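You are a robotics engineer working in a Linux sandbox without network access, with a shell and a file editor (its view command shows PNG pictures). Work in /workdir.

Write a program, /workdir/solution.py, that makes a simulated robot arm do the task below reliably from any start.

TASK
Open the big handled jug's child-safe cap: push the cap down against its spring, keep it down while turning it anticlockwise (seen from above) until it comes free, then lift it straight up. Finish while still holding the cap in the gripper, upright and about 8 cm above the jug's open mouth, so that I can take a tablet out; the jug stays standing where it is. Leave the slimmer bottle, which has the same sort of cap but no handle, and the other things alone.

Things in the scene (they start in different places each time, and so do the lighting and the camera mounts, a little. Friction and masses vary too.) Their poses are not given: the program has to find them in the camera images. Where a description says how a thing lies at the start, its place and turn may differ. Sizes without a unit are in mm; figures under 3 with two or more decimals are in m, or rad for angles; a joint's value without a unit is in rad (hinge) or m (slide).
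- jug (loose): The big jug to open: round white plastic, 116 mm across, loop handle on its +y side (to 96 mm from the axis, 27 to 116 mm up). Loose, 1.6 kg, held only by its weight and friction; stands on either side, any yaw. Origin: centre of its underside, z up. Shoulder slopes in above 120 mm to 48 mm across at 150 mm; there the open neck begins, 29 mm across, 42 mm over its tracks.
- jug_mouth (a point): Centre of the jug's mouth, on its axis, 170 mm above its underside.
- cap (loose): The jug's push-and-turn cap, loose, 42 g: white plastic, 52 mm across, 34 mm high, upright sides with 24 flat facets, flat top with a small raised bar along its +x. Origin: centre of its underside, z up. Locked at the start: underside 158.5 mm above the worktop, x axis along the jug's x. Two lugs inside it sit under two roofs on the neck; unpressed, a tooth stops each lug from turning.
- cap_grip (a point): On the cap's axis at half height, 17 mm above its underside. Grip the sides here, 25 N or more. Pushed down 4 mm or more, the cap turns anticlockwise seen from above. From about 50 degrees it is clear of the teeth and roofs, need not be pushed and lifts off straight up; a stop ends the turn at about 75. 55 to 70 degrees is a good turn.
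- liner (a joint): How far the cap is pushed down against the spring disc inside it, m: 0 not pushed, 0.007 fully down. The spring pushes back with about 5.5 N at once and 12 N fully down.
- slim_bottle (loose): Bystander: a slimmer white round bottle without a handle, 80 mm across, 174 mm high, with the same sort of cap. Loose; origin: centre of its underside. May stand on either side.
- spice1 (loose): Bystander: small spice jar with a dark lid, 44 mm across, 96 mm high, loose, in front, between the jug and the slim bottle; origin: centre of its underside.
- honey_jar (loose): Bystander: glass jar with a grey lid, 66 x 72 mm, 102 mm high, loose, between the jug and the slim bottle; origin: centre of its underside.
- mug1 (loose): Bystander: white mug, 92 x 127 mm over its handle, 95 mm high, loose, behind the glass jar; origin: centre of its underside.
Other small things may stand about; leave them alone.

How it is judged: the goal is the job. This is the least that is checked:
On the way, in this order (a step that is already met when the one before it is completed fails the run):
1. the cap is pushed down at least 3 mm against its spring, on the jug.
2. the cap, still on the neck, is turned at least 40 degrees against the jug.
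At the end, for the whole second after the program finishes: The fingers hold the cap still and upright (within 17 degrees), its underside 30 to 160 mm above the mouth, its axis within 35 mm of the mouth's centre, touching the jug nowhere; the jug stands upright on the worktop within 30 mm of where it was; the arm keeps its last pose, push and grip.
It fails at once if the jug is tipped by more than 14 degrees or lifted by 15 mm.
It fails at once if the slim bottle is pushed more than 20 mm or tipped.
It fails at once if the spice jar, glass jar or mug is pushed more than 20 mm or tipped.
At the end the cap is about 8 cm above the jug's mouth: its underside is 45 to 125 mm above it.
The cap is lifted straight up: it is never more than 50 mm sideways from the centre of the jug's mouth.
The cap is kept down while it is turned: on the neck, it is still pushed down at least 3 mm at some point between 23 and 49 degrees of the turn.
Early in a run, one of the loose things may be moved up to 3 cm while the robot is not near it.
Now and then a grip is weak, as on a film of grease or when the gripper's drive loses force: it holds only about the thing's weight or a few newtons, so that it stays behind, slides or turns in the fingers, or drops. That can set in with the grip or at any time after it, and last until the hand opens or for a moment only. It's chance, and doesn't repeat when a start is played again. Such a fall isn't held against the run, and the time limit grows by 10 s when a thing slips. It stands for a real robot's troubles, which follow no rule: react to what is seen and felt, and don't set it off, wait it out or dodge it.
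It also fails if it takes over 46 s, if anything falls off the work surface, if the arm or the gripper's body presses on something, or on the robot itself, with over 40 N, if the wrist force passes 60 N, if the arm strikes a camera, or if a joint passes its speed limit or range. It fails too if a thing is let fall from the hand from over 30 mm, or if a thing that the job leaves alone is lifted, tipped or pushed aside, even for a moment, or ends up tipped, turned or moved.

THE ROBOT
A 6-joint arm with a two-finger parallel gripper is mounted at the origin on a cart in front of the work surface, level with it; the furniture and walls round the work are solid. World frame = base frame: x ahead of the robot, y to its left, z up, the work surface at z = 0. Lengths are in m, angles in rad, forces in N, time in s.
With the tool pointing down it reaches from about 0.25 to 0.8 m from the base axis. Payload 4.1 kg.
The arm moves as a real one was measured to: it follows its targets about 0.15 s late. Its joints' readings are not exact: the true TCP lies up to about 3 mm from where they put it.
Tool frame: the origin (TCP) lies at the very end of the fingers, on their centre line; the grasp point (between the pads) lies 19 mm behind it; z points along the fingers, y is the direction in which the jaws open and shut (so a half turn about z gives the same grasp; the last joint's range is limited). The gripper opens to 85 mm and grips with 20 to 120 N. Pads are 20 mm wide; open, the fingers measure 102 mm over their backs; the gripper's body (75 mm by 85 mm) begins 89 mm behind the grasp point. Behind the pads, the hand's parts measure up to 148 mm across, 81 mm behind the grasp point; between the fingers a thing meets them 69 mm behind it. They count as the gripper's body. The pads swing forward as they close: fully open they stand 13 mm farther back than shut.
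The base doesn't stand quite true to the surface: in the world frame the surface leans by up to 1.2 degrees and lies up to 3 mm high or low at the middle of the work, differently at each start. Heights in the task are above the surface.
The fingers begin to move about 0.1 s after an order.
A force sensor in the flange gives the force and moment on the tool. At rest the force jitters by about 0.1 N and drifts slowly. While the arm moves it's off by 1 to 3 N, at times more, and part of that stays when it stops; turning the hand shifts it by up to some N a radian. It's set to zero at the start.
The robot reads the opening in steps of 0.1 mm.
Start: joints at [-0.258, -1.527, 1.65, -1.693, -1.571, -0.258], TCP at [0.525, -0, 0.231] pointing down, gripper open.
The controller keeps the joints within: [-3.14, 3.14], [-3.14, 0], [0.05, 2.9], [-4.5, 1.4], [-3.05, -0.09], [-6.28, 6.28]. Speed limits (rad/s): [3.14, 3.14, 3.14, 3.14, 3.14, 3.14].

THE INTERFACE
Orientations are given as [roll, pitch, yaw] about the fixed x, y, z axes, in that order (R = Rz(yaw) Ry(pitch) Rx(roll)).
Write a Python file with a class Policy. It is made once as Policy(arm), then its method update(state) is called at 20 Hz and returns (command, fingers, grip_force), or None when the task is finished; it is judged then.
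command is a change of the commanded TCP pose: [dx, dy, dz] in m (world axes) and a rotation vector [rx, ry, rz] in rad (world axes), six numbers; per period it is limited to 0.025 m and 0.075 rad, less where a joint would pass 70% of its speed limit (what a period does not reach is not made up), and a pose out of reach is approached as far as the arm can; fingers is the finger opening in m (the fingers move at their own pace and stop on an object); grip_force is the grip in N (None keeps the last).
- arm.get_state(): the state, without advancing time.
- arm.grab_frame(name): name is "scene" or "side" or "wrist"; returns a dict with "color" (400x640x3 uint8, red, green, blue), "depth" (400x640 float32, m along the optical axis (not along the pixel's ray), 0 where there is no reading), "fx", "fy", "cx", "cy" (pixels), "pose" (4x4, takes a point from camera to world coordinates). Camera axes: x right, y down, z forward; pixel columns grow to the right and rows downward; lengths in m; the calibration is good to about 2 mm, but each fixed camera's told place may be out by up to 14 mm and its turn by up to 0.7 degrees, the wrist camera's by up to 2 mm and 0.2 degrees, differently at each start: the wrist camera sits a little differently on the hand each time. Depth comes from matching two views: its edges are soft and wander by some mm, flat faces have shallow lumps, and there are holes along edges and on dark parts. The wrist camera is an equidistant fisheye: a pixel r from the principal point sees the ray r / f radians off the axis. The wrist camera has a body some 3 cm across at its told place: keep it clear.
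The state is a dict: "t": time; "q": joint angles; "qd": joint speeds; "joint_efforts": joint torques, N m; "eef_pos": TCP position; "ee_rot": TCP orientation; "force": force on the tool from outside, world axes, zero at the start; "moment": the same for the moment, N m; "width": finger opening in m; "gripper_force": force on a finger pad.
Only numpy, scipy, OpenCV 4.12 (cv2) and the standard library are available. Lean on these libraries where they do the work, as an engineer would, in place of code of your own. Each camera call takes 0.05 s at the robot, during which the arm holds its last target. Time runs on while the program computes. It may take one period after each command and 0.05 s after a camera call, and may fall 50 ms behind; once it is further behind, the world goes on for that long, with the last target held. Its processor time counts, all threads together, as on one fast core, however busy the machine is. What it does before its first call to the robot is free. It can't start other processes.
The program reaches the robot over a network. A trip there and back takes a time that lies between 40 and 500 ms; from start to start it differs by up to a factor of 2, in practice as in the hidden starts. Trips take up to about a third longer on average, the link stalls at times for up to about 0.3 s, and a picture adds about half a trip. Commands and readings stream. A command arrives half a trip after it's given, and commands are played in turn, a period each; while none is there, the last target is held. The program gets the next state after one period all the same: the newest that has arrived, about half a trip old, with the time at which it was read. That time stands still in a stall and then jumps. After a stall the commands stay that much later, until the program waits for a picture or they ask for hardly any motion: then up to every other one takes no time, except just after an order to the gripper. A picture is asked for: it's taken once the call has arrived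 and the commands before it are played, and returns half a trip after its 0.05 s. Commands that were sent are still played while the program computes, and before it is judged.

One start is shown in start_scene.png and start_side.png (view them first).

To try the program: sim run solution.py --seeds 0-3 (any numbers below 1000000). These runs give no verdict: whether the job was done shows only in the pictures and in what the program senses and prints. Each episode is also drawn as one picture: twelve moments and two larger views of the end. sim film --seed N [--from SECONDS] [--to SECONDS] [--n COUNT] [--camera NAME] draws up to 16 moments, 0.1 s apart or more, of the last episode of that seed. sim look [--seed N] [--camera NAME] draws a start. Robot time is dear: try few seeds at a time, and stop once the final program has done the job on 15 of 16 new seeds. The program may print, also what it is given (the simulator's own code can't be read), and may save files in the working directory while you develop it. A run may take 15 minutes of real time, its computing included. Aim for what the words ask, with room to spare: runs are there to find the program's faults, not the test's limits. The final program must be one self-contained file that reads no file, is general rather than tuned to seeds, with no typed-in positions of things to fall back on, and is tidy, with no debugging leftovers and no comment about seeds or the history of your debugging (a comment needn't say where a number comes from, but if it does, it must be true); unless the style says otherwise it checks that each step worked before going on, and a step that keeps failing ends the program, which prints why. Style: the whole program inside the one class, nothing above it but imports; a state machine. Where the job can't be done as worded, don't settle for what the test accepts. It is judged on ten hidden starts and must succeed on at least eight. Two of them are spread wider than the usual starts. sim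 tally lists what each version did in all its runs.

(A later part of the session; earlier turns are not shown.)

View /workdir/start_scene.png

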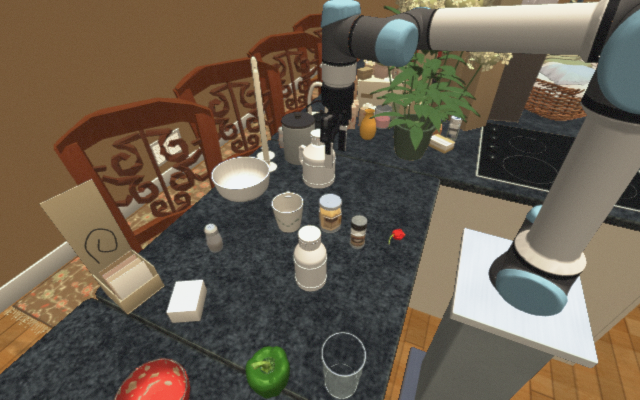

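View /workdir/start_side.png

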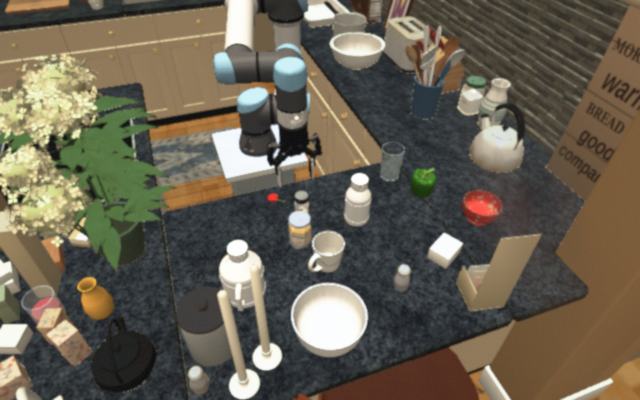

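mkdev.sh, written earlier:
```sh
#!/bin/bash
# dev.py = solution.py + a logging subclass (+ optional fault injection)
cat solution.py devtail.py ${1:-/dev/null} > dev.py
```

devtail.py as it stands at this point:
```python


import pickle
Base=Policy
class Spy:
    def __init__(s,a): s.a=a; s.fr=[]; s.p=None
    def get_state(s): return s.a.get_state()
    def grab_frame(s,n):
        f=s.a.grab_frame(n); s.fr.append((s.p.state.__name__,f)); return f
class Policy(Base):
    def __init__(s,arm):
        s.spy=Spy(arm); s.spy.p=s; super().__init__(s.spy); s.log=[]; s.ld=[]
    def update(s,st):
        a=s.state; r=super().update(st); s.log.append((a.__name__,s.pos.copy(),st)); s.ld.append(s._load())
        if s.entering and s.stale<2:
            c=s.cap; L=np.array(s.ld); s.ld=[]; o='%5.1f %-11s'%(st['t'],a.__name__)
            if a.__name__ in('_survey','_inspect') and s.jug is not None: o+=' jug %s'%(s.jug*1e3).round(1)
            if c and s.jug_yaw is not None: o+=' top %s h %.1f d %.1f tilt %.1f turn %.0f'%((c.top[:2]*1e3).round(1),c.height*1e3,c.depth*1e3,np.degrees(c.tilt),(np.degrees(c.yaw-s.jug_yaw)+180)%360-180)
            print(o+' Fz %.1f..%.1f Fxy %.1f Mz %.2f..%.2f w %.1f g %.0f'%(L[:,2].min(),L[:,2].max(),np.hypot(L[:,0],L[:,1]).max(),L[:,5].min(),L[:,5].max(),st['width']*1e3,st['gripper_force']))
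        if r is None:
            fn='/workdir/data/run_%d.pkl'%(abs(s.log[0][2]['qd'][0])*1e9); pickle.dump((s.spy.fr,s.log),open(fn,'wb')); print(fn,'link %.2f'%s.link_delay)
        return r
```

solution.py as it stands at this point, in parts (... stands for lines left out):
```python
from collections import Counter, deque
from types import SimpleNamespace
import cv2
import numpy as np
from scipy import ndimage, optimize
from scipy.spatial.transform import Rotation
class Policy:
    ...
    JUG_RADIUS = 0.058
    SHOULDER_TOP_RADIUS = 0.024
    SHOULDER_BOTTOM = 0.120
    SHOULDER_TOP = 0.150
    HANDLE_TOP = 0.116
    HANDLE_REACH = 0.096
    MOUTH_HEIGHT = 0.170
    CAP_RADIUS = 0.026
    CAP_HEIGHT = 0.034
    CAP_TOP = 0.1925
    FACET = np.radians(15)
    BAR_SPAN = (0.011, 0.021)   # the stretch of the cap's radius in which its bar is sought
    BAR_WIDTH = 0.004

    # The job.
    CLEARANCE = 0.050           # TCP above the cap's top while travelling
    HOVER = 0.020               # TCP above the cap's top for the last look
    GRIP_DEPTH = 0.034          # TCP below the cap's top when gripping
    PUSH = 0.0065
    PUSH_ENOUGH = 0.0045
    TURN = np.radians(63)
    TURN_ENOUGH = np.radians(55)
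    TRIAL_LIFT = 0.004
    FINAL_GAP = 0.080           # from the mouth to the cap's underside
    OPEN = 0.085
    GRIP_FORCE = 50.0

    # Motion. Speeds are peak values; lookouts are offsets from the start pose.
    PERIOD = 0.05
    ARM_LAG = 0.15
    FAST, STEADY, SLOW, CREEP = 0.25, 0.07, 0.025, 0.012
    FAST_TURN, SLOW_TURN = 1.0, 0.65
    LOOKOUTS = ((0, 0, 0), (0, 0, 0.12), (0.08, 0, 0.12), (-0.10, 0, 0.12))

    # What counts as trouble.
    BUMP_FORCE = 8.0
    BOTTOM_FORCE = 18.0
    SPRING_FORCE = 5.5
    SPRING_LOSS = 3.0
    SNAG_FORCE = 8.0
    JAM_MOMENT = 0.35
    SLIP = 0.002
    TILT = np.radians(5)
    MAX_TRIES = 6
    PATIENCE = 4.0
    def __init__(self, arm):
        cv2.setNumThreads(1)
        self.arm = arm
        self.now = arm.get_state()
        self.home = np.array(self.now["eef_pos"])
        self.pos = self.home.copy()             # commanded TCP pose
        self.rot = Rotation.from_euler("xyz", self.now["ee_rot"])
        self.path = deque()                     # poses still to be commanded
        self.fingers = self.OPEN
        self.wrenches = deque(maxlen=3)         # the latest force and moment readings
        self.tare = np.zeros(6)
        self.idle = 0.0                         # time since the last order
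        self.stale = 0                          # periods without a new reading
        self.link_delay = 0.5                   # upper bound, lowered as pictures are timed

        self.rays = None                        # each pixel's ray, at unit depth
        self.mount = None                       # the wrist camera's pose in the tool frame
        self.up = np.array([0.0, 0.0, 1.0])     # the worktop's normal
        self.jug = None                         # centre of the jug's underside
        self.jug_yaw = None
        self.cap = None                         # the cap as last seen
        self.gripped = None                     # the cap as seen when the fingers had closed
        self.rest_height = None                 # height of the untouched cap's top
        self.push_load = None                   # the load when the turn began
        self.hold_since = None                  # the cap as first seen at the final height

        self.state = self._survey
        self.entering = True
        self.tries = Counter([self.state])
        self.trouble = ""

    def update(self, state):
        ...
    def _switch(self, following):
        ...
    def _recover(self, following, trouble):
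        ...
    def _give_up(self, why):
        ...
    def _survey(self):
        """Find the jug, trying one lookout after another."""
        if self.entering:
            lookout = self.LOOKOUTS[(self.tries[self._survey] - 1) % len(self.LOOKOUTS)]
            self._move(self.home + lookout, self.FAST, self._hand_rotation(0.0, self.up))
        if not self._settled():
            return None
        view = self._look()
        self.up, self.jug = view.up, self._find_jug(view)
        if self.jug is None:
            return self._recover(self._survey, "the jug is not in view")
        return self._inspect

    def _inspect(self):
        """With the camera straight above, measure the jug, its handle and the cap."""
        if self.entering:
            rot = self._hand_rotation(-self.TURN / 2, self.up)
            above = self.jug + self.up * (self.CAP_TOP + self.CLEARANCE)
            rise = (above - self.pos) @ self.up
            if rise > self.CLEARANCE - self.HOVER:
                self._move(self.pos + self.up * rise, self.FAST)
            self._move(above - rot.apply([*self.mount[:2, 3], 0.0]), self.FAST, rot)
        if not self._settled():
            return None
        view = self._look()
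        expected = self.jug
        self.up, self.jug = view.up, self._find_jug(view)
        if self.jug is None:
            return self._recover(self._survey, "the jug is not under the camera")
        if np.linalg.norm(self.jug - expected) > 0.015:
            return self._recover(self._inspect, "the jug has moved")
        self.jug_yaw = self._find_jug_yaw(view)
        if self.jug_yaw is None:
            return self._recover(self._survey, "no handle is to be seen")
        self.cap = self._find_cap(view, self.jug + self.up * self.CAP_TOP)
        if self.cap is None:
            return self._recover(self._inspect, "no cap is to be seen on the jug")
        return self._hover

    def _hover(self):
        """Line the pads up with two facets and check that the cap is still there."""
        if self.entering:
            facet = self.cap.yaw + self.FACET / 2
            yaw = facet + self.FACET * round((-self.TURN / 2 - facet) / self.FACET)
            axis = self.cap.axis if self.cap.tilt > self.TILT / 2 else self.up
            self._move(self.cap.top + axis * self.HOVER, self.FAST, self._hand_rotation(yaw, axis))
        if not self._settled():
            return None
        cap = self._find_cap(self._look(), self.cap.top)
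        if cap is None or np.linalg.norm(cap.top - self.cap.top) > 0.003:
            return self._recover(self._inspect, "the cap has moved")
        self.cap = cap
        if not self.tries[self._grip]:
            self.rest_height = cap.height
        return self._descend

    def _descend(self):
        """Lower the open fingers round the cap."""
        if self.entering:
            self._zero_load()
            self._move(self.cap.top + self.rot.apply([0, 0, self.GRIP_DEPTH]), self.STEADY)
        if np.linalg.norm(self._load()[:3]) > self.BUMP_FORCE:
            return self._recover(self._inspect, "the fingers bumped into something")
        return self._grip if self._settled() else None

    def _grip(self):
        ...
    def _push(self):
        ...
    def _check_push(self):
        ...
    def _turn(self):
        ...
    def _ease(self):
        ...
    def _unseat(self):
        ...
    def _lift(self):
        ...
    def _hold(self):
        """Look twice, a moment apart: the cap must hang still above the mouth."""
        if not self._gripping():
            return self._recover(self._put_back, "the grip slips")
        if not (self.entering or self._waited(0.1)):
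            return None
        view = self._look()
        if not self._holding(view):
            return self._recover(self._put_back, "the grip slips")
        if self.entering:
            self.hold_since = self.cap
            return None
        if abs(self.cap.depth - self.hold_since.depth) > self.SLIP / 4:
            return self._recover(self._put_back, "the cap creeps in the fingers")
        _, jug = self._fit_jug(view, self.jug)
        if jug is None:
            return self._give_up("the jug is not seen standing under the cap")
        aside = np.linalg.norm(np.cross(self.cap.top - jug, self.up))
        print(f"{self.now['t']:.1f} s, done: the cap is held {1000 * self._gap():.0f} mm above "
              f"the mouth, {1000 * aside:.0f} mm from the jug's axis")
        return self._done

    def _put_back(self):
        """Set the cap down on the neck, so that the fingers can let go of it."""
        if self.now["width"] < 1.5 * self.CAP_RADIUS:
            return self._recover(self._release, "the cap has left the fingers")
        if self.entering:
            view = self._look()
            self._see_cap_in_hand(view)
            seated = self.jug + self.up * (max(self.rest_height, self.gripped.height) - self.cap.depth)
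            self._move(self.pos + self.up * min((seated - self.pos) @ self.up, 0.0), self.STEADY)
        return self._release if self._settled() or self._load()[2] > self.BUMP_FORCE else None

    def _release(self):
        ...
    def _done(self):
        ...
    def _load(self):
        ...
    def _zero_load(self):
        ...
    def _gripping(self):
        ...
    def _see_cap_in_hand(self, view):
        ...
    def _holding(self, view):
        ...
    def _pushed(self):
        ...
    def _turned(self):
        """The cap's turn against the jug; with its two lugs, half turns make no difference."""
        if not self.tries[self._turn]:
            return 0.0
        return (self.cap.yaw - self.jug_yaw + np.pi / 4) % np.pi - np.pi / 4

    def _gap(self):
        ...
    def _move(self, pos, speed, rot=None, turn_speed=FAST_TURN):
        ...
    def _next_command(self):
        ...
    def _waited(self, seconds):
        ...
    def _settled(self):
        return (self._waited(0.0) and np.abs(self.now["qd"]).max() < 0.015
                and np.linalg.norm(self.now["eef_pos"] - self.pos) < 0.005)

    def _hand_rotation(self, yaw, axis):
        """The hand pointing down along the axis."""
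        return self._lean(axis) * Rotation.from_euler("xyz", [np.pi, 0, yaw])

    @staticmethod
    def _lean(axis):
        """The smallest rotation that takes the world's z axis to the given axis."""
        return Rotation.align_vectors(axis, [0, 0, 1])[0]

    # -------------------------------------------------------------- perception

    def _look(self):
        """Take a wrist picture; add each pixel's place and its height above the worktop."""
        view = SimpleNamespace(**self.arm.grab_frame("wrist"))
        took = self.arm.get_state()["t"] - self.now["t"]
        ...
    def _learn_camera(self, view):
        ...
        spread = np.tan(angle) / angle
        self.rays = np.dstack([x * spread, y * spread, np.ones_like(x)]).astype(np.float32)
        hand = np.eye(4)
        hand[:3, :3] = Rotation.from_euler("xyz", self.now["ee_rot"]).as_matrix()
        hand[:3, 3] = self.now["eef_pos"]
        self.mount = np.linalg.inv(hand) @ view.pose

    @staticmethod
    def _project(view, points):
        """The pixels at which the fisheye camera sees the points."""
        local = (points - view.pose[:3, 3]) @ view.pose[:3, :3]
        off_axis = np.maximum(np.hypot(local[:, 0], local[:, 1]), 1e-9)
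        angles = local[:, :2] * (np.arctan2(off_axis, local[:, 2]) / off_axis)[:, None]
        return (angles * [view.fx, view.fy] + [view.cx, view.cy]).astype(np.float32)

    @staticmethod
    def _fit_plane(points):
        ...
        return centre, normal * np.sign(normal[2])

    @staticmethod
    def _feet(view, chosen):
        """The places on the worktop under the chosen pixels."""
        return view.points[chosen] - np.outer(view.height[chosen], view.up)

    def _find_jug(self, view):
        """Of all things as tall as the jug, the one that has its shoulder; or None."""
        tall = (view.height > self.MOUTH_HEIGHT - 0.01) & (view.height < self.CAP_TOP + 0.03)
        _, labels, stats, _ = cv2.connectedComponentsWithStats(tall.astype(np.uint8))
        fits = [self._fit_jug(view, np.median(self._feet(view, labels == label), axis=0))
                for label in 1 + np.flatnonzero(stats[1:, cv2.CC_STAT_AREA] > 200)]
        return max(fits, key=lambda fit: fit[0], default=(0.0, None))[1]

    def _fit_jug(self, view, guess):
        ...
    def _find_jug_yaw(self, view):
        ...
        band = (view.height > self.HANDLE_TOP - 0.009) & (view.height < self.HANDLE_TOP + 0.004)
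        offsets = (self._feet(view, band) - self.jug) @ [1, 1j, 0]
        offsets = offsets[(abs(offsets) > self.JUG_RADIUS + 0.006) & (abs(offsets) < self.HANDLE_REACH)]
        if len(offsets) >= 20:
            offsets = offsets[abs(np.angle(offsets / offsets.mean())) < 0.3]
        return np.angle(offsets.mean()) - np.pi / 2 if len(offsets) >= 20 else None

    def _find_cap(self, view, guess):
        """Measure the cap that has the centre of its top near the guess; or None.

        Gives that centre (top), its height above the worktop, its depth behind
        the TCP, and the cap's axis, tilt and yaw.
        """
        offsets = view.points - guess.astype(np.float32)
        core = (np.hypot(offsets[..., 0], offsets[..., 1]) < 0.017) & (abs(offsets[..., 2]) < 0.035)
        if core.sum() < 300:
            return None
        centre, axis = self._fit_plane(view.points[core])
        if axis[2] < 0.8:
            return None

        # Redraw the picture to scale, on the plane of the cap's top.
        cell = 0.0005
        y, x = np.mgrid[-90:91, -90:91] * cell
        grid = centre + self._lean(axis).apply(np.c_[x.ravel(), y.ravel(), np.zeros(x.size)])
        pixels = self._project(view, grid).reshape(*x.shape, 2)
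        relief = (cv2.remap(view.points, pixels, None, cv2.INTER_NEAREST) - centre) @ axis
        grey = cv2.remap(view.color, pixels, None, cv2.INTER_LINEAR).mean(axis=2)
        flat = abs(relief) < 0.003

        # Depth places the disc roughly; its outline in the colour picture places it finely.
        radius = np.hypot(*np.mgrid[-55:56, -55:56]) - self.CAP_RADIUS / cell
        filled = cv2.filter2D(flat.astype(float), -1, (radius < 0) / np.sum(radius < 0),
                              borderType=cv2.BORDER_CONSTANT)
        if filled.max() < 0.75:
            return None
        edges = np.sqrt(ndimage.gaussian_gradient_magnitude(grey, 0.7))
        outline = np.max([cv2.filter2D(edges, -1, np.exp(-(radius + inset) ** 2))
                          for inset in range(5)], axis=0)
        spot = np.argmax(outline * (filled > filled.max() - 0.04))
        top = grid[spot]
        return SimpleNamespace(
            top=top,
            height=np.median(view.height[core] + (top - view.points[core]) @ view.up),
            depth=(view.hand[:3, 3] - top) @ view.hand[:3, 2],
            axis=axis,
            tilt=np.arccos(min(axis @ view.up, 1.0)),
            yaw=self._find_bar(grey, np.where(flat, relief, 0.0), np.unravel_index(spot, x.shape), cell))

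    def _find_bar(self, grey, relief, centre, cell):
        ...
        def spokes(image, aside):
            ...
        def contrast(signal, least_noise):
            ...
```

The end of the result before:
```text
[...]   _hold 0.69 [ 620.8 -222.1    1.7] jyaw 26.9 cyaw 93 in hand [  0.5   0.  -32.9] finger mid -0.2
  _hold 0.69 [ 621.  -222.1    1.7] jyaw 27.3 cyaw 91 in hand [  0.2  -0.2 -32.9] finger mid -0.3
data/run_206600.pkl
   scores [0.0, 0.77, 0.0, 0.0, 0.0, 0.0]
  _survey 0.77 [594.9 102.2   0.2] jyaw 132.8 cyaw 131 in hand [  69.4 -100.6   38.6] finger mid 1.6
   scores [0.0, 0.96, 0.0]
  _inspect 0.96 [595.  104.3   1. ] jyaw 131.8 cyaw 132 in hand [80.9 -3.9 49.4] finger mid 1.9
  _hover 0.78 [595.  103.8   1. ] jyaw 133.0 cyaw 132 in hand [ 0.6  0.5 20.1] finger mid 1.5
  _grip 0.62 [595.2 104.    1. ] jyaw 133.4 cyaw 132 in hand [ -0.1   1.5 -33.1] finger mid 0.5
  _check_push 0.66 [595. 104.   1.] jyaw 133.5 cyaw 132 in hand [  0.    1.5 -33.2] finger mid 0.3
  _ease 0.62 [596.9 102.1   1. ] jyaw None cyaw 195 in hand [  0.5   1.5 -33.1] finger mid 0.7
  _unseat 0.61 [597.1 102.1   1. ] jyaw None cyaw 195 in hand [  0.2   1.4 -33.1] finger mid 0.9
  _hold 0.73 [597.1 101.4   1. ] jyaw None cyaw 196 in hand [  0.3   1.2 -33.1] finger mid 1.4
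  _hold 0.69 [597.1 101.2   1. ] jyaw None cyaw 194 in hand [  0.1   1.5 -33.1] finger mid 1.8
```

```bash
cd /workdir; python3 - <<'E'
s=open('solution.py').read()
def rep(a,b):
    global s
    assert s.count(a)==1,a
    s=s.replace(a,b)
rep("        self.jug_yaw = None\n","        self.turn_seen = None                   # the cap's turn against the jug, before the grip\n")
rep('''        self.jug_yaw = self._find_jug_yaw(view)
        if self.jug_yaw is None:''','''        jug_yaw = self._find_jug_yaw(view)
        if jug_yaw is None:''')
rep('''"no cap is to be seen on the jug")
''','''"no cap is to be seen on the jug")
        self.turn_seen = self.cap.yaw - jug_yaw if self.tries[self._turn] else 0.0
''')
rep('''        cap = self._find_cap(self._look(), self.cap.top)
''','''        view = self._look()
        self.jaw_offset = self._find_jaw_offset(view)
        cap = self._find_cap(view, self.cap.top)
''')
rep('''            self._move(self.cap.top + self.rot.apply([0, 0, self.GRIP_DEPTH]), self.STEADY)''',
'''            self._move(self.cap.top + self.rot.apply([0, -self.jaw_offset, self.GRIP_DEPTH]), self.STEADY)''')
rep('''        self.up = np.array([0.0''','''        self.jaw_offset = 0.0                   # the mount's error along the jaws' travel
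        self.up = np.array([0.0''')
rep('''        if not self.tries[self._turn]:
            return 0.0
        return (self.cap.yaw - self.jug_yaw + np.pi / 4) % np.pi - np.pi / 4
''','''        return (self.turn_seen + self.cap.yaw - self.gripped.yaw + np.pi / 4) % np.pi - np.pi / 4
''')
rep('''    def _find_jug(self, view):''','''    def _find_jaw_offset(self, view):
        """How far along the tool's y axis the camera sees the middle of the open fingers."""
        x, y, z = cv2.split(cv2.transform(view.points, np.linalg.inv(view.hand)[:3]))
        across = y[(abs(x) < 0.008) & (abs(y) < 0.06) & (abs(z + 0.045) < 0.005)]
        left, right = across[across < -self.CAP_RADIUS], across[across > self.CAP_RADIUS]
        if min(len(left), len(right)) < 20:
            return 0.0
        return np.clip((np.median(left) + np.median(right)) / 2, -0.003, 0.003)

    def _find_jug(self, view):''')
open('solution.py','w').write(s)
s=open('devtail.py').read()
rep("if c and s.jug_yaw is not None","if c")
rep("(np.degrees(c.yaw-s.jug_yaw)+180)%360-180","np.degrees(s._turned()) if s.gripped and a.__name__ not in('_inspect','_hover','_descend') else (np.degrees(s.turn_seen)+180)%360-180")
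open('devtail.py','w').write(s)
E
cat > fault.tpl <<'E'

Logged=Policy
class Policy(Logged):
    # (state, ticks into it, finger order, hide it from the gripper's readings, ticks it lasts)
    F=FAULTS
    on=None; k=0
    def update(s,st):
        s.k=0 if s.entering else s.k+1
        if not s.on and s.F and s.state.__name__==s.F[0][0] and s.k>=s.F[0][1]:
            s.on=s.F.pop(0); s.left=s.on[4]; print('   >>> fault',s.on,'%.1f'%st['t'])
        if s.on and s.on[3] and .045<st['width']<.06: st=dict(st,width=.049,gripper_force=53.)
        r=super().update(st)
        if s.on and r:
            s.left-=1
            if r[1]>.08 or s.left<-8: s.on=None
            elif s.left>0: r=(r[0],s.on[2],r[2])
        return r
E
f(){ sed "s/FAULTS/$1/" fault.tpl > fault.py; ./mkdev.sh fault.py; cp dev.py faulty.py; sim run faulty.py --seeds $2; }
f "[('_turn',14,.054,True,999),('_lift',30,.054,True,999)]" 4
f "[('_turn',44,.054,True,999),('_lift',25,.0513,False,999)]" 5
```

```text
seed 4: ran (40.07 s, 0.3 s of it while the program computed)
  peaks (forces smoothed over 0.04 s; joint_speed as a share of its limit): {'wrist_N': 11.2, 'joint_speed': 0.35}
  printed:
      0.7 _survey     jug [490.9 203.1   0.9] Fz -0.2..0.1 Fxy 0.1 Mz -0.00..0.01 w 85.0 g 0
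      3.0 _inspect    jug [493.3 204.2   1.6] top [495.3 205.3] h 192.6 d -49.1 tilt 0.9 turn 0 Fz -0.8..0.9 Fxy 2.0 Mz -0.02..0.01 w 85.0 g 0
      4.2 _hover      top [495.6 204.7] h 192.6 d -20.1 tilt 0.2 turn 0 Fz -0.8..0.4 Fxy 3.4 Mz -0.03..-0.02 w 85.0 g 0
      6.1 _descend    top [495.6 204.7] h 192.6 d -20.1 tilt 0.2 turn 0 Fz -0.1..0.7 Fxy 0.7 Mz -0.00..0.01 w 85.0 g 0
      6.8 _grip       top [495.8 204.6] h 192.4 d 33.3 tilt 0.8 turn 0 Fz -0.1..5.7 Fxy 1.8 Mz -0.00..0.01 w 49.4 g 53
      7.8 _push       top [495.8 204.6] h 192.4 d 33.3 tilt 0.8 turn 0 Fz 5.5..9.1 Fxy 2.5 Mz -0.00..0.01 w 49.4 g 53
      8.2 _check_push top [495.9 204.7] h 186.5 d 33.3 tilt 0.5 turn 0 Fz 9.5..10.6 Fxy 3.0 Mz -0.01..0.00 w 49.4 g 53
       >>> fault ('_turn', 14, 0.054, True, 999) 9.1
    9.4 s, turn: the push or the grip has slackened
      9.4 _turn       top [495.9 204.7] h 186.5 d 33.3 tilt 0.5 turn 0 Fz 7.2..11.1 Fxy 3.1 Mz -0.04..-0.00 w 49.0 g 53
    9.9 s, check_push: the grip slips
      9.9 _check_push top [496.8 204.8] h 189.4 d 37.0 tilt 0.3 turn 10 Fz -0.0..3.6 Fxy 1.5 Mz 0.00..0.02 w 49.0 g 53
     11.0 _release    top [496.8 204.8] h 189.4 d 37.0 tilt 0.3 turn 10 Fz -0.3..0.2 Fxy 1.6 Mz 0.01..0.02 w 83.6 g 0
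     12.7 _inspect    jug [493.  204.2   1.6] top [495.6 205.3] h 189.3 d -53.2 tilt 0.7 turn 12 Fz -2.3..0.6 Fxy 2.5 Mz -0.01..0.03 w 85.0 g 0
     13.9 _hover      top [495.9 204.7] h 189.3 d -20.1 tilt 0.4 turn 12 Fz -0.6..0.9 Fxy 2.2 Mz -0.01..0.00 w 85.0 g 0
     15.7 _descend    top [495.9 204.7] h 189.3 d -20.1 tilt 0.4 turn 12 Fz -0.2..1.0 Fxy 0.4 Mz -0.01..0.01 w 85.0 g 0
     16.4 _grip       top [496.3 204.6] h 189.2 d 33.3 tilt 0.5 turn 12 Fz -0.1..7.0 Fxy 2.4 Mz -0.01..0.00 w 49.1 g 53
     17.0 _push       top [496.3 204.6] h 189.2 d 33.3 tilt 0.5 turn 12 Fz 6.1..8.7 Fxy 3.1 Mz -0.01..-0.00 w 49.1 g 53
     17.4 _check_push top [496.3 204.6] h 186.5 d 33.3 tilt 0.6 turn 12 Fz 9.2..10.7 Fxy 3.7 Mz -0.01..-0.00 w 49.1 g 54
     20.0 _turn       top [496.3 204.6] h 186.5 d 33.3 tilt 0.6 turn 12 Fz 9.5..10.8 Fxy 3.4 Mz -0.04..0.00 w 49.1 g 54
     20.8 _ease       top [497.6 204.6] h 192.3 d 33.3 tilt 0.8 turn 63 Fz 4.6..10.3 Fxy 3.3 Mz -0.01..0.02 w 49.1 g 53
     21.9 _unseat     top [497.1 204.5] h 195.6 d 33.2 tilt 0.6 turn 63 Fz -1.1..4.5 Fxy 3.5 Mz 0.02..0.03 w 49.1 g 53
       >>> fault ('_lift', 30, 0.054, True, 999) 23.7
     24.4 _lift       top [497.1 204.5] h 195.6 d 33.2 tilt 0.6 turn 63 Fz -1.8..-0.7 Fxy 3.1 Mz 0.03..0.03 w 49.0 g 53
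    24.5 s, hold: the grip slips
     24.5 _hold       top [497.1 204.5] h 195.6 d 33.2 tilt 0.6 turn 63 Fz -1.0..-1.0 Fxy 2.7 Mz 0.03..0.03 w 49.0 g 53
     27.2 _put_back   top [497.1 204.5] h 195.6 d 33.2 tilt 0.6 turn 63 Fz -1.1..0.1 Fxy 3.2 Mz 0.02..0.04 w 49.0 g 53
     28.1 _release    top [497.1 204.5] h 195.6 d 33.2 tilt 0.6 turn 63 Fz 0.1..0.7 Fxy 2.8 Mz 0.03..0.03 w 83.6 g 0
     30.4 _inspect    jug [493.2 204.2   1.7] top [495.2 204.2] h 192.6 d -49.9 tilt 0.4 turn 61 Fz -1.8..0.5 Fxy 3.4 Mz -0.01..0.04 w 85.0 g 0
     31.6 _hover      top [495.5 203.6] h 192.6 d -20.1 tilt 0.3 turn 61 Fz -1.0..0.2 Fxy 1.5 Mz -0.01..0.00 w 85.0 g 0
     33.4 _descend    top [495.5 203.6] h 192.6 d -20.1 tilt 0.3 turn 61 Fz -0.0..0.6 Fxy 0.6 Mz -0.01..0.00 w 85.0 g 0
     34.1 _grip       top [495.5 203.4] h 192.4 d 33.4 tilt 0.6 turn 61 Fz -0.2..5.4 Fxy 1.3 Mz -0.01..0.00 w 49.1 g 54
     35.2 _unseat     top [495.4 203.4] h 195.9 d 33.4 tilt 0.7 turn 61 Fz -1.1..5.3 Fxy 1.3 Mz -0.01..0.00 w 49.1 g 53
     37.8 _lift       top [495.4 203.4] h 195.9 d 33.4 tilt 0.7 turn 61 Fz -1.7..-0.8 Fxy 0.6 Mz -0.01..-0.00 w 49.1 g 53
    38.5 s, done: the cap is held 80 mm above the mouth, 1 mm from the jug's axis
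     38.5 _hold       top [496.4 203.8] h 284.0 d 33.4 tilt 0.4 turn 61 Fz -1.6..-1.3 Fxy 0.2 Mz -0.00..0.00 w 49.1 g 53
    /workdir/data/run_197261.pkl link 0.17
seed 4 drawn, picture: /workdir/pics/film_11_4.png
1 run
seed 5: ran (35.54 s, 0.26 s of it while the program computed)
  peaks (forces smoothed over 0.04 s; joint_speed as a share of its limit): {'wrist_N': 10.99, 'joint_speed': 0.29}
  printed:
      0.7 _survey     jug [ 470.4 -273.2   -9.2] Fz -0.1..0.0 Fxy 0.1 Mz -0.01..0.00 w 85.0 g 0
      3.0 _inspect    jug [ 468.6 -271.4  -10.6] top [ 469.7 -274.1] h 194.1 d -49.9 tilt 0.1 turn 0 Fz -0.2..0.9 Fxy 1.9 Mz -0.08..0.01 w 85.0 g 0
      4.1 _hover      top [ 469.5 -274.3] h 194.1 d -19.6 tilt 0.3 turn 0 Fz -0.8..0.3 Fxy 2.5 Mz -0.08..-0.04 w 85.0 g 0
      5.9 _descend    top [ 469.5 -274.3] h 194.1 d -19.6 tilt 0.3 turn 0 Fz -0.5..0.5 Fxy 0.8 Mz -0.02..0.01 w 85.0 g 0
      6.6 _grip       top [ 469.5 -274.4] h 193.9 d 33.7 tilt 0.5 turn 0 Fz -0.4..5.2 Fxy 1.5 Mz -0.01..0.00 w 49.4 g 53
      7.6 _push       top [ 469.5 -274.4] h 193.9 d 33.7 tilt 0.5 turn 0 Fz 4.9..8.6 Fxy 2.8 Mz 0.00..0.01 w 49.4 g 53
      8.0 _check_push top [ 469.6 -274.4] h 188.0 d 33.8 tilt 0.4 turn -1 Fz 8.9..10.1 Fxy 3.2 Mz 0.02..0.02 w 49.4 g 53
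       >>> fault ('_turn', 44, 0.054, True, 999) 10.4
    10.7 s, turn: the push or the grip has slackened
     10.7 _turn       top [ 469.6 -274.4] h 188.0 d 33.8 tilt 0.4 turn -1 Fz 6.2..10.6 Fxy 3.4 Mz -0.02..0.09 w 49.0 g 53
    11.0 s, check_push: the grip slips
     11.0 _check_push top [ 472.3 -273.4] h 194.1 d 40.8 tilt 0.2 turn 63 Fz -0.5..2.7 Fxy 2.9 Mz 0.11..0.13 w 49.0 g 53
     12.0 _release    top [ 472.3 -273.4] h 194.1 d 40.8 tilt 0.2 turn 63 Fz -0.3..-0.0 Fxy 2.8 Mz 0.12..0.13 w 84.2 g 0
     14.6 _inspect    jug [ 468.6 -271.7  -10.6] top [ 470.2 -274.2] h 194.1 d -48.4 tilt 0.2 turn 64 Fz -2.2..0.1 Fxy 2.8 Mz -0.01..0.13 w 85.0 g 0
     15.9 _hover      top [ 470.  -274.4] h 194.1 d -19.6 tilt 0.8 turn 64 Fz -1.4..-0.0 Fxy 2.6 Mz -0.00..0.03 w 85.0 g 0
     17.7 _descend    top [ 470.  -274.4] h 194.1 d -19.6 tilt 0.8 turn 64 Fz -0.0..1.1 Fxy 1.4 Mz -0.03..0.00 w 85.0 g 0
     18.5 _grip       top [ 470.6 -274.5] h 193.8 d 33.7 tilt 0.2 turn 64 Fz -0.1..5.5 Fxy 1.2 Mz -0.01..0.00 w 49.3 g 53
     19.5 _unseat     top [ 470.5 -274.4] h 197.3 d 33.7 tilt 0.4 turn 64 Fz -0.6..5.5 Fxy 1.3 Mz -0.02..0.01 w 49.3 g 53
       >>> fault ('_lift', 25, 0.0513, False, 999) 21.0
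    21.3 s, lift: the grip slips
     21.3 _lift       top [ 470.5 -274.4] h 197.3 d 33.7 tilt 0.4 turn 64 Fz -1.3..-0.3 Fxy 0.7 Mz -0.02..-0.00 w 51.4 g 12
     23.6 _put_back   top [ 470.8 -275.4] h 270.4 d 34.3 tilt 0.5 turn 64 Fz -0.8..5.8 Fxy 1.4 Mz -0.02..0.01 w 51.4 g 12
     24.4 _release    top [ 470.8 -275.4] h 270.4 d 34.3 tilt 0.5 turn 64 Fz 0.6..6.2 Fxy 1.5 Mz -0.00..0.01 w 83.4 g 0
     25.9 _inspect    jug [ 468.7 -271.5  -10.6] top [ 469.7 -274.7] h 194.1 d -48.4 tilt 0.5 turn 65 Fz -1.8..1.1 Fxy 1.5 Mz -0.02..0.00 w 85.0 g 0
     27.1 _hover      top [ 470.  -274.4] h 194.1 d -19.6 tilt 0.5 turn 65 Fz -0.1..0.2 Fxy 1.2 Mz -0.03..0.01 w 85.0 g 0
     28.9 _descend    top [ 470.  -274.4] h 194.1 d -19.6 tilt 0.5 turn 65 Fz 0.0..0.8 Fxy 0.5 Mz -0.01..0.00 w 85.0 g 0
     29.7 _grip       top [ 470.5 -274.4] h 193.8 d 33.7 tilt 0.2 turn 65 Fz -0.1..5.4 Fxy 1.5 Mz 0.00..0.01 w 49.3 g 54
     30.8 _unseat     top [ 470.4 -274.4] h 197.3 d 33.7 tilt 0.2 turn 65 Fz -0.9..5.4 Fxy 1.6 Mz -0.02..0.01 w 49.3 g 53
     33.3 _lift       top [ 470.4 -274.4] h 197.3 d 33.7 tilt 0.2 turn 65 Fz -1.8..-0.8 Fxy 0.7 Mz -0.02..0.01 w 49.3 g 53
    33.9 s, done: the cap is held 81 mm above the mouth, 1 mm from the jug's axis
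     33.9 _hold       top [ 470.7 -275.6] h 284.7 d 33.7 tilt 0.5 turn 65 Fz -1.3..-1.2 Fxy 0.7 Mz -0.02..-0.02 w 49.3 g 53
    /workdir/data/run_368180.pkl link 0.17
seed 5 drawn, picture: /workdir/pics/film_12_5.png
1 run
```

```bash
cd /workdir; sim film --seed 5 --from 2 --to 11 --n 6 --camera side
```

View /workdir/pics/film_12_5.png

```text
picture: /workdir/pics/part_0_5.png
```

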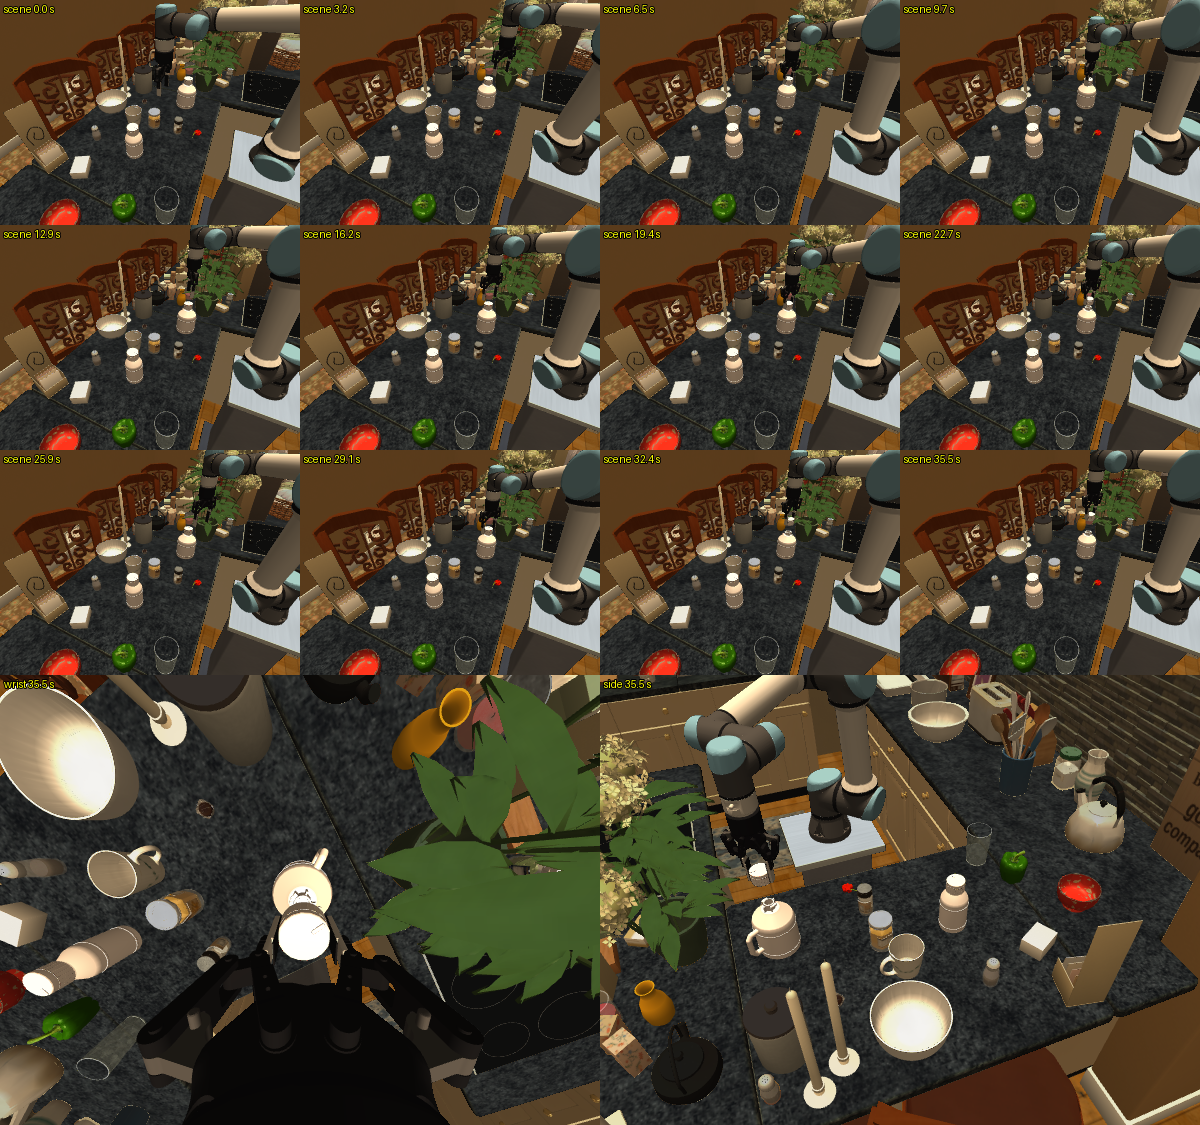

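```bash
cd /workdir; grep -c heading solution.py; python3 - <<'E'
s=open('solution.py').read()
def rep(a,b):
    global s
    assert s.count(a)==1,a
    s=s.replace(a,b)
rep("FAST_TURN, SLOW_TURN = 1.0, 0.65","FAST_TURN, SLOW_TURN = 1.3, 0.65")
rep('''        self.turn_seen = None  ''','''        self.heading = 0.0                      # the hand's yaw halfway through the turn
        self.turn_seen = None  ''')
rep('''if self.tries[self._turn] else 0.0
''','''if self.tries[self._turn] else 0.0
        self.heading = self._find_heading(view)
''')
rep("round((-self.TURN / 2 - facet)","round((self.heading - self.TURN / 2 - facet)")
rep('''    def _find_cap(self''','''    def _find_heading(self, view):
        """The yaw that turns the hand's narrow back to whatever stands tall beside the jug."""
        x, y, z = self._in_tool_frame(view)
        hand = (abs(x) < 0.06) & (abs(y) < 0.08) & (z < 0.0)
        tall = (view.height > self.CAP_TOP + 0.02) & ~ndimage.maximum_filter(hand, 21)
        offsets = (self._feet(view, ndimage.minimum_filter(tall, 5)) - self.jug) @ [1, 1j, 0]
        offsets = offsets[(abs(offsets) > self.JUG_RADIUS) & (abs(offsets) < self.ELBOW_ROOM)]
        if len(offsets) < 100:
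            return 0.0
        return np.clip(np.angle(-offsets.mean()), -np.pi / 2, np.pi / 2)

    def _find_cap(self''')
rep("x, y, z = cv2.split(cv2.transform(view.points, np.linalg.inv(view.hand)[:3]))","x, y, z = self._in_tool_frame(view)")
rep('''    def _find_jaw_offset(''','''    @staticmethod
    def _in_tool_frame(view):
        return cv2.split(cv2.transform(view.points, np.linalg.inv(view.hand)[:3]))

    def _find_jaw_offset(''')
rep('''    HOVER = 0.020 ''','''    ELBOW_ROOM = 0.125          # free radius wanted round the jug's axis for the hand's wide side
    HOVER = 0.020 ''')
rep('''            view = self._look()
            self._see_cap_in_hand(view)
''','''            speed = self.STEADY if self._see_cap_in_hand(self._look()) else self.SLOW
''')
rep("@ self.up, 0.0), self.STEADY)","@ self.up, 0.0), speed)")
s=s.replace("self.hold_since = None                  #","self.raised = None                      #").replace("hold_since","raised")
open('solution.py','w').write(s)
E
cat > off3.py <<'E'
import pickle,sys,glob,numpy as np,cv2
from solution import Policy
class Arm:
    def get_state(s): return s.st
    def grab_frame(s,n): return s.f
a=Arm()
for fn in glob.glob('data/run_*'):
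    fr,log=pickle.load(open(fn,'rb')); a.st=log[0][2]; p=Policy(a)
    for k,f in fr:
        if k in('_survey','_inspect'):
            a.f=f; v=p._look(); p.jug=p._find_jug(v)
            if k=='_inspect': print(fn,p.jug.round(3),np.degrees(p._find_heading(v)))
E
python3 off3.py; ./mkdev.sh; sim run dev.py --seeds 5-8
```

```text
0
data/run_610889.pkl [ 0.525 -0.228 -0.006] 0.0
data/run_206600.pkl [0.595 0.104 0.001] 0.0
data/run_565493.pkl [0.489 0.078 0.003] 0.0
data/run_565493.pkl [0.489 0.078 0.003] 0.0
data/run_337947.pkl [ 0.621 -0.22   0.002] 0.0
data/run_197261.pkl [0.493 0.204 0.002] 0.0
data/run_197261.pkl [0.493 0.204 0.002] 0.0
data/run_197261.pkl [0.493 0.204 0.002] 0.0
data/run_368180.pkl [ 0.469 -0.271 -0.011] 85.246337322942
data/run_368180.pkl [ 0.469 -0.272 -0.011] 84.20910046803213
data/run_368180.pkl [ 0.469 -0.272 -0.011] 84.43971471144475
seed 5: ran (19.07 s, 0.05 s of it while the program computed)
  peaks (forces smoothed over 0.04 s; joint_speed as a share of its limit): {'wrist_N': 10.99, 'joint_speed': 0.38}
  printed:
      0.7 _survey     jug [ 470.4 -273.2   -9.2] Fz -0.1..0.0 Fxy 0.1 Mz -0.01..0.00 w 85.0 g 0
      2.9 _inspect    jug [ 468.7 -271.4  -10.7] top [ 469.4 -274. ] h 194.1 d -49.9 tilt 0.4 turn 0 Fz -0.2..1.0 Fxy 2.1 Mz -0.08..0.00 w 85.0 g 0
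      5.4 _hover      top [ 471.6 -272.8] h 194.0 d -19.6 tilt 0.4 turn 0 Fz -0.6..0.5 Fxy 2.6 Mz -0.07..0.08 w 85.0 g 0
      7.2 _descend    top [ 471.6 -272.8] h 194.0 d -19.6 tilt 0.4 turn 0 Fz -0.1..0.5 Fxy 0.7 Mz -0.01..0.01 w 85.0 g 0
      8.0 _grip       top [ 471.9 -272.2] h 193.8 d 33.8 tilt 0.5 turn 0 Fz -0.2..5.3 Fxy 1.4 Mz -0.00..0.01 w 49.4 g 53
      9.0 _push       top [ 471.9 -272.2] h 193.8 d 33.8 tilt 0.5 turn 0 Fz 5.1..9.4 Fxy 2.5 Mz -0.00..0.01 w 49.4 g 53
      9.3 _check_push top [ 472.  -272.2] h 187.9 d 33.8 tilt 0.3 turn 0 Fz 9.7..11.0 Fxy 2.9 Mz -0.01..0.01 w 49.4 g 53
     12.5 _turn       top [ 472.  -272.2] h 187.9 d 33.8 tilt 0.3 turn 0 Fz 10.1..11.0 Fxy 3.1 Mz -0.07..0.00 w 49.4 g 53
     13.3 _ease       top [ 471.3 -270.8] h 193.8 d 33.8 tilt 0.6 turn 64 Fz 4.5..10.4 Fxy 4.5 Mz -0.07..-0.03 w 49.4 g 53
     14.4 _unseat     top [ 471.1 -270.1] h 197.2 d 33.8 tilt 0.2 turn 63 Fz -1.2..4.5 Fxy 4.6 Mz -0.03..-0.02 w 49.4 g 52
     16.9 _lift       top [ 471.1 -270.1] h 197.2 d 33.8 tilt 0.2 turn 63 Fz -1.8..-0.5 Fxy 3.1 Mz -0.04..-0.02 w 49.4 g 52
    17.6 s, done: the cap is held 81 mm above the mouth, 1 mm from the jug's axis
     17.6 _hold       top [ 471.4 -271.4] h 284.7 d 33.8 tilt 0.2 turn 63 Fz -0.9..-0.7 Fxy 2.8 Mz -0.04..-0.03 w 49.4 g 52
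    /workdir/data/run_368180.pkl link 0.17
seed 6: ran (17.07 s, 0.07 s of it while the program computed)
  peaks (forces smoothed over 0.04 s; joint_speed as a share of its limit): {'wrist_N': 10.92, 'joint_speed': 0.31}
  printed:
      0.7 _survey     jug [478.2 162.6   5.6] Fz -0.1..0.2 Fxy 0.2 Mz -0.00..0.01 w 85.0 g 0
      3.0 _inspect    jug [479.2 163.8   6.2] top [481.7 164. ] h 192.3 d -49.6 tilt 0.2 turn 0 Fz -0.5..0.7 Fxy 2.5 Mz -0.01..0.08 w 85.0 g 0
      4.1 _hover      top [481.6 163.3] h 192.2 d -20.2 tilt 0.8 turn 0 Fz -0.4..0.7 Fxy 2.6 Mz 0.04..0.09 w 85.0 g 0
      5.8 _descend    top [481.6 163.3] h 192.2 d -20.2 tilt 0.8 turn 0 Fz -0.3..0.5 Fxy 0.7 Mz 0.00..0.03 w 85.0 g 0
      6.5 _grip       top [482.2 163. ] h 191.8 d 33.1 tilt 0.4 turn 0 Fz -0.1..5.6 Fxy 1.4 Mz -0.01..0.00 w 48.9 g 55
      7.5 _push       top [482.2 163. ] h 191.8 d 33.1 tilt 0.4 turn 0 Fz 5.1..9.5 Fxy 2.4 Mz -0.01..0.01 w 48.9 g 55
      7.8 _check_push top [482.2 162.9] h 186.2 d 33.1 tilt 0.1 turn 0 Fz 9.8..10.8 Fxy 2.7 Mz 0.00..0.01 w 48.9 g 55
     10.8 _turn       top [482.2 162.9] h 186.2 d 33.1 tilt 0.1 turn 0 Fz 10.1..10.9 Fxy 4.3 Mz -0.19..0.01 w 48.9 g 55
     11.6 _ease       top [484.5 163.6] h 191.9 d 33.1 tilt 0.3 turn 64 Fz 5.1..10.6 Fxy 4.4 Mz -0.19..-0.15 w 48.9 g 55
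     12.7 _unseat     top [483.6 163.5] h 195.3 d 33.1 tilt 0.2 turn 63 Fz -1.2..5.0 Fxy 4.3 Mz -0.16..-0.14 w 48.9 g 54
     15.1 _lift       top [483.6 163.5] h 195.3 d 33.1 tilt 0.2 turn 63 Fz -1.5..-0.7 Fxy 4.5 Mz -0.15..-0.13 w 48.9 g 54
    15.6 s, done: the cap is held 80 mm above the mouth, 2 mm from the jug's axis
     15.6 _hold       top [485.3 163.3] h 283.9 d 33.1 tilt 0.2 turn 63 Fz -1.1..-1.0 Fxy 4.2 Mz -0.15..-0.14 w 48.9 g 54
    /workdir/data/run_506044.pkl link 0.12
seed 7: ran (16.46 s, 0.12 s of it while the program computed)
  peaks (forces smoothed over 0.04 s; joint_speed as a share of its limit): {'wrist_N': 11.03, 'joint_speed': 0.2}
  printed:
      0.7 _survey     jug [ 519.3 -148.6   -1. ] Fz -0.1..0.1 Fxy 0.2 Mz -0.01..0.00 w 85.0 g 0
      2.1 _inspect    jug [ 517.7 -147.3   -2.2] top [ 516.7 -149.9] h 192.8 d -50.9 tilt 0.1 turn 0 Fz -0.6..1.0 Fxy 2.8 Mz -0.02..0.01 w 85.0 g 0
      3.4 _hover      top [ 517.  -150.2] h 192.8 d -19.7 tilt 0.8 turn 0 Fz -0.8..0.8 Fxy 2.1 Mz -0.02..-0.00 w 85.0 g 0
      5.0 _descend    top [ 517.  -150.2] h 192.8 d -19.7 tilt 0.8 turn 0 Fz -0.0..0.6 Fxy 0.8 Mz -0.00..0.01 w 85.0 g 0
      5.7 _grip       top [ 517.4 -150.5] h 192.5 d 33.3 tilt 0.3 turn 0 Fz -0.2..5.1 Fxy 1.9 Mz -0.00..0.01 w 49.3 g 53
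      6.7 _push       top [ 517.4 -150.5] h 192.5 d 33.3 tilt 0.3 turn 0 Fz 5.0..9.4 Fxy 2.6 Mz 0.01..0.02 w 49.3 g 54
      7.0 _check_push top [ 517.6 -150.5] h 186.7 d 33.3 tilt 0.4 turn 0 Fz 9.6..10.3 Fxy 3.4 Mz 0.02..0.02 w 49.3 g 54
     10.1 _turn       top [ 517.6 -150.5] h 186.7 d 33.3 tilt 0.4 turn 0 Fz 9.4..10.4 Fxy 3.4 Mz -0.03..0.02 w 49.3 g 54
     10.8 _ease       top [ 518.7 -150.1] h 192.5 d 33.3 tilt 0.1 turn 62 Fz 4.5..10.1 Fxy 2.4 Mz 0.00..0.03 w 49.3 g 54
     11.9 _unseat     top [ 518.4 -149.9] h 195.8 d 33.3 tilt 0.2 turn 62 Fz -1.6..4.5 Fxy 2.3 Mz 0.02..0.04 w 49.3 g 53
     14.4 _lift       top [ 518.4 -149.9] h 195.8 d 33.3 tilt 0.2 turn 62 Fz -1.9..-1.0 Fxy 3.0 Mz 0.03..0.05 w 49.3 g 53
    15.0 s, done: the cap is held 80 mm above the mouth, 2 mm from the jug's axis
     15.0 _hold       top [ 517.8 -151. ] h 284.1 d 33.3 tilt 0.2 turn 63 Fz -1.6..-1.5 Fxy 2.4 Mz 0.03..0.04 w 49.3 g 53
    /workdir/data/run_335017.pkl link 0.13
seed 8: ran (17.55 s, 0.05 s of it while the program computed)
  peaks (forces smoothed over 0.04 s; joint_speed as a share of its limit): {'wrist_N': 11.03, 'joint_speed': 0.29}
  printed:
      0.7 _survey     jug [423.6 146.1   1.5] Fz -0.1..0.1 Fxy 0.2 Mz -0.00..0.00 w 85.0 g 0
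      3.1 _inspect    jug [426.6 148.2   2.4] top [427.8 149.5] h 191.9 d -49.6 tilt 0.3 turn 0 Fz -0.4..0.3 Fxy 2.9 Mz -0.01..0.01 w 85.0 g 0
      4.3 _hover      top [428.5 148.8] h 192.1 d -20.1 tilt 0.4 turn 0 Fz -0.4..0.9 Fxy 3.8 Mz 0.01..0.02 w 85.0 g 0
      6.0 _descend    top [428.5 148.8] h 192.1 d -20.1 tilt 0.4 turn 0 Fz -0.0..0.9 Fxy 0.7 Mz -0.01..0.01 w 85.0 g 0
      6.7 _grip       top [428.4 149. ] h 191.5 d 32.9 tilt 0.3 turn 0 Fz -0.3..5.2 Fxy 1.5 Mz -0.01..0.01 w 49.1 g 54
      7.6 _push       top [428.4 149. ] h 191.5 d 32.9 tilt 0.3 turn 0 Fz 5.2..9.1 Fxy 2.7 Mz -0.01..0.00 w 49.1 g 54
      7.9 _check_push top [428.4 149.1] h 186.0 d 33.0 tilt 0.5 turn 0 Fz 9.4..10.4 Fxy 3.4 Mz -0.01..-0.00 w 49.1 g 54
     11.0 _turn       top [428.4 149.1] h 186.0 d 33.0 tilt 0.5 turn 0 Fz 9.4..10.5 Fxy 5.4 Mz -0.06..-0.01 w 49.1 g 54
     11.9 _ease       top [429.3 148.6] h 191.8 d 33.0 tilt 0.3 turn 63 Fz 4.6..10.1 Fxy 6.5 Mz -0.04..-0.02 w 49.1 g 54
     13.0 _unseat     top [428.8 148.6] h 195.2 d 32.9 tilt 0.4 turn 63 Fz -1.5..4.5 Fxy 6.8 Mz -0.01..0.00 w 49.1 g 53
     15.5 _lift       top [428.8 148.6] h 195.2 d 32.9 tilt 0.4 turn 63 Fz -2.1..-1.3 Fxy 5.6 Mz -0.01..-0.00 w 49.1 g 53
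    16.1 s, done: the cap is held 80 mm above the mouth, 1 mm from the jug's axis
     16.1 _hold       top [429.5 149.1] h 283.8 d 32.9 tilt 0.4 turn 63 Fz -1.8..-1.6 Fxy 5.3 Mz -0.01..-0.01 w 49.1 g 53
    /workdir/data/run_83459.pkl link 0.15
seed 5 drawn, picture: /workdir/pics/film_16_5.png
seed 6 drawn, picture: /workdir/pics/film_16_6.png
seed 7 drawn, picture: /workdir/pics/film_16_7.png
seed 8 drawn, picture: /workdir/pics/film_16_8.png
4 run
```

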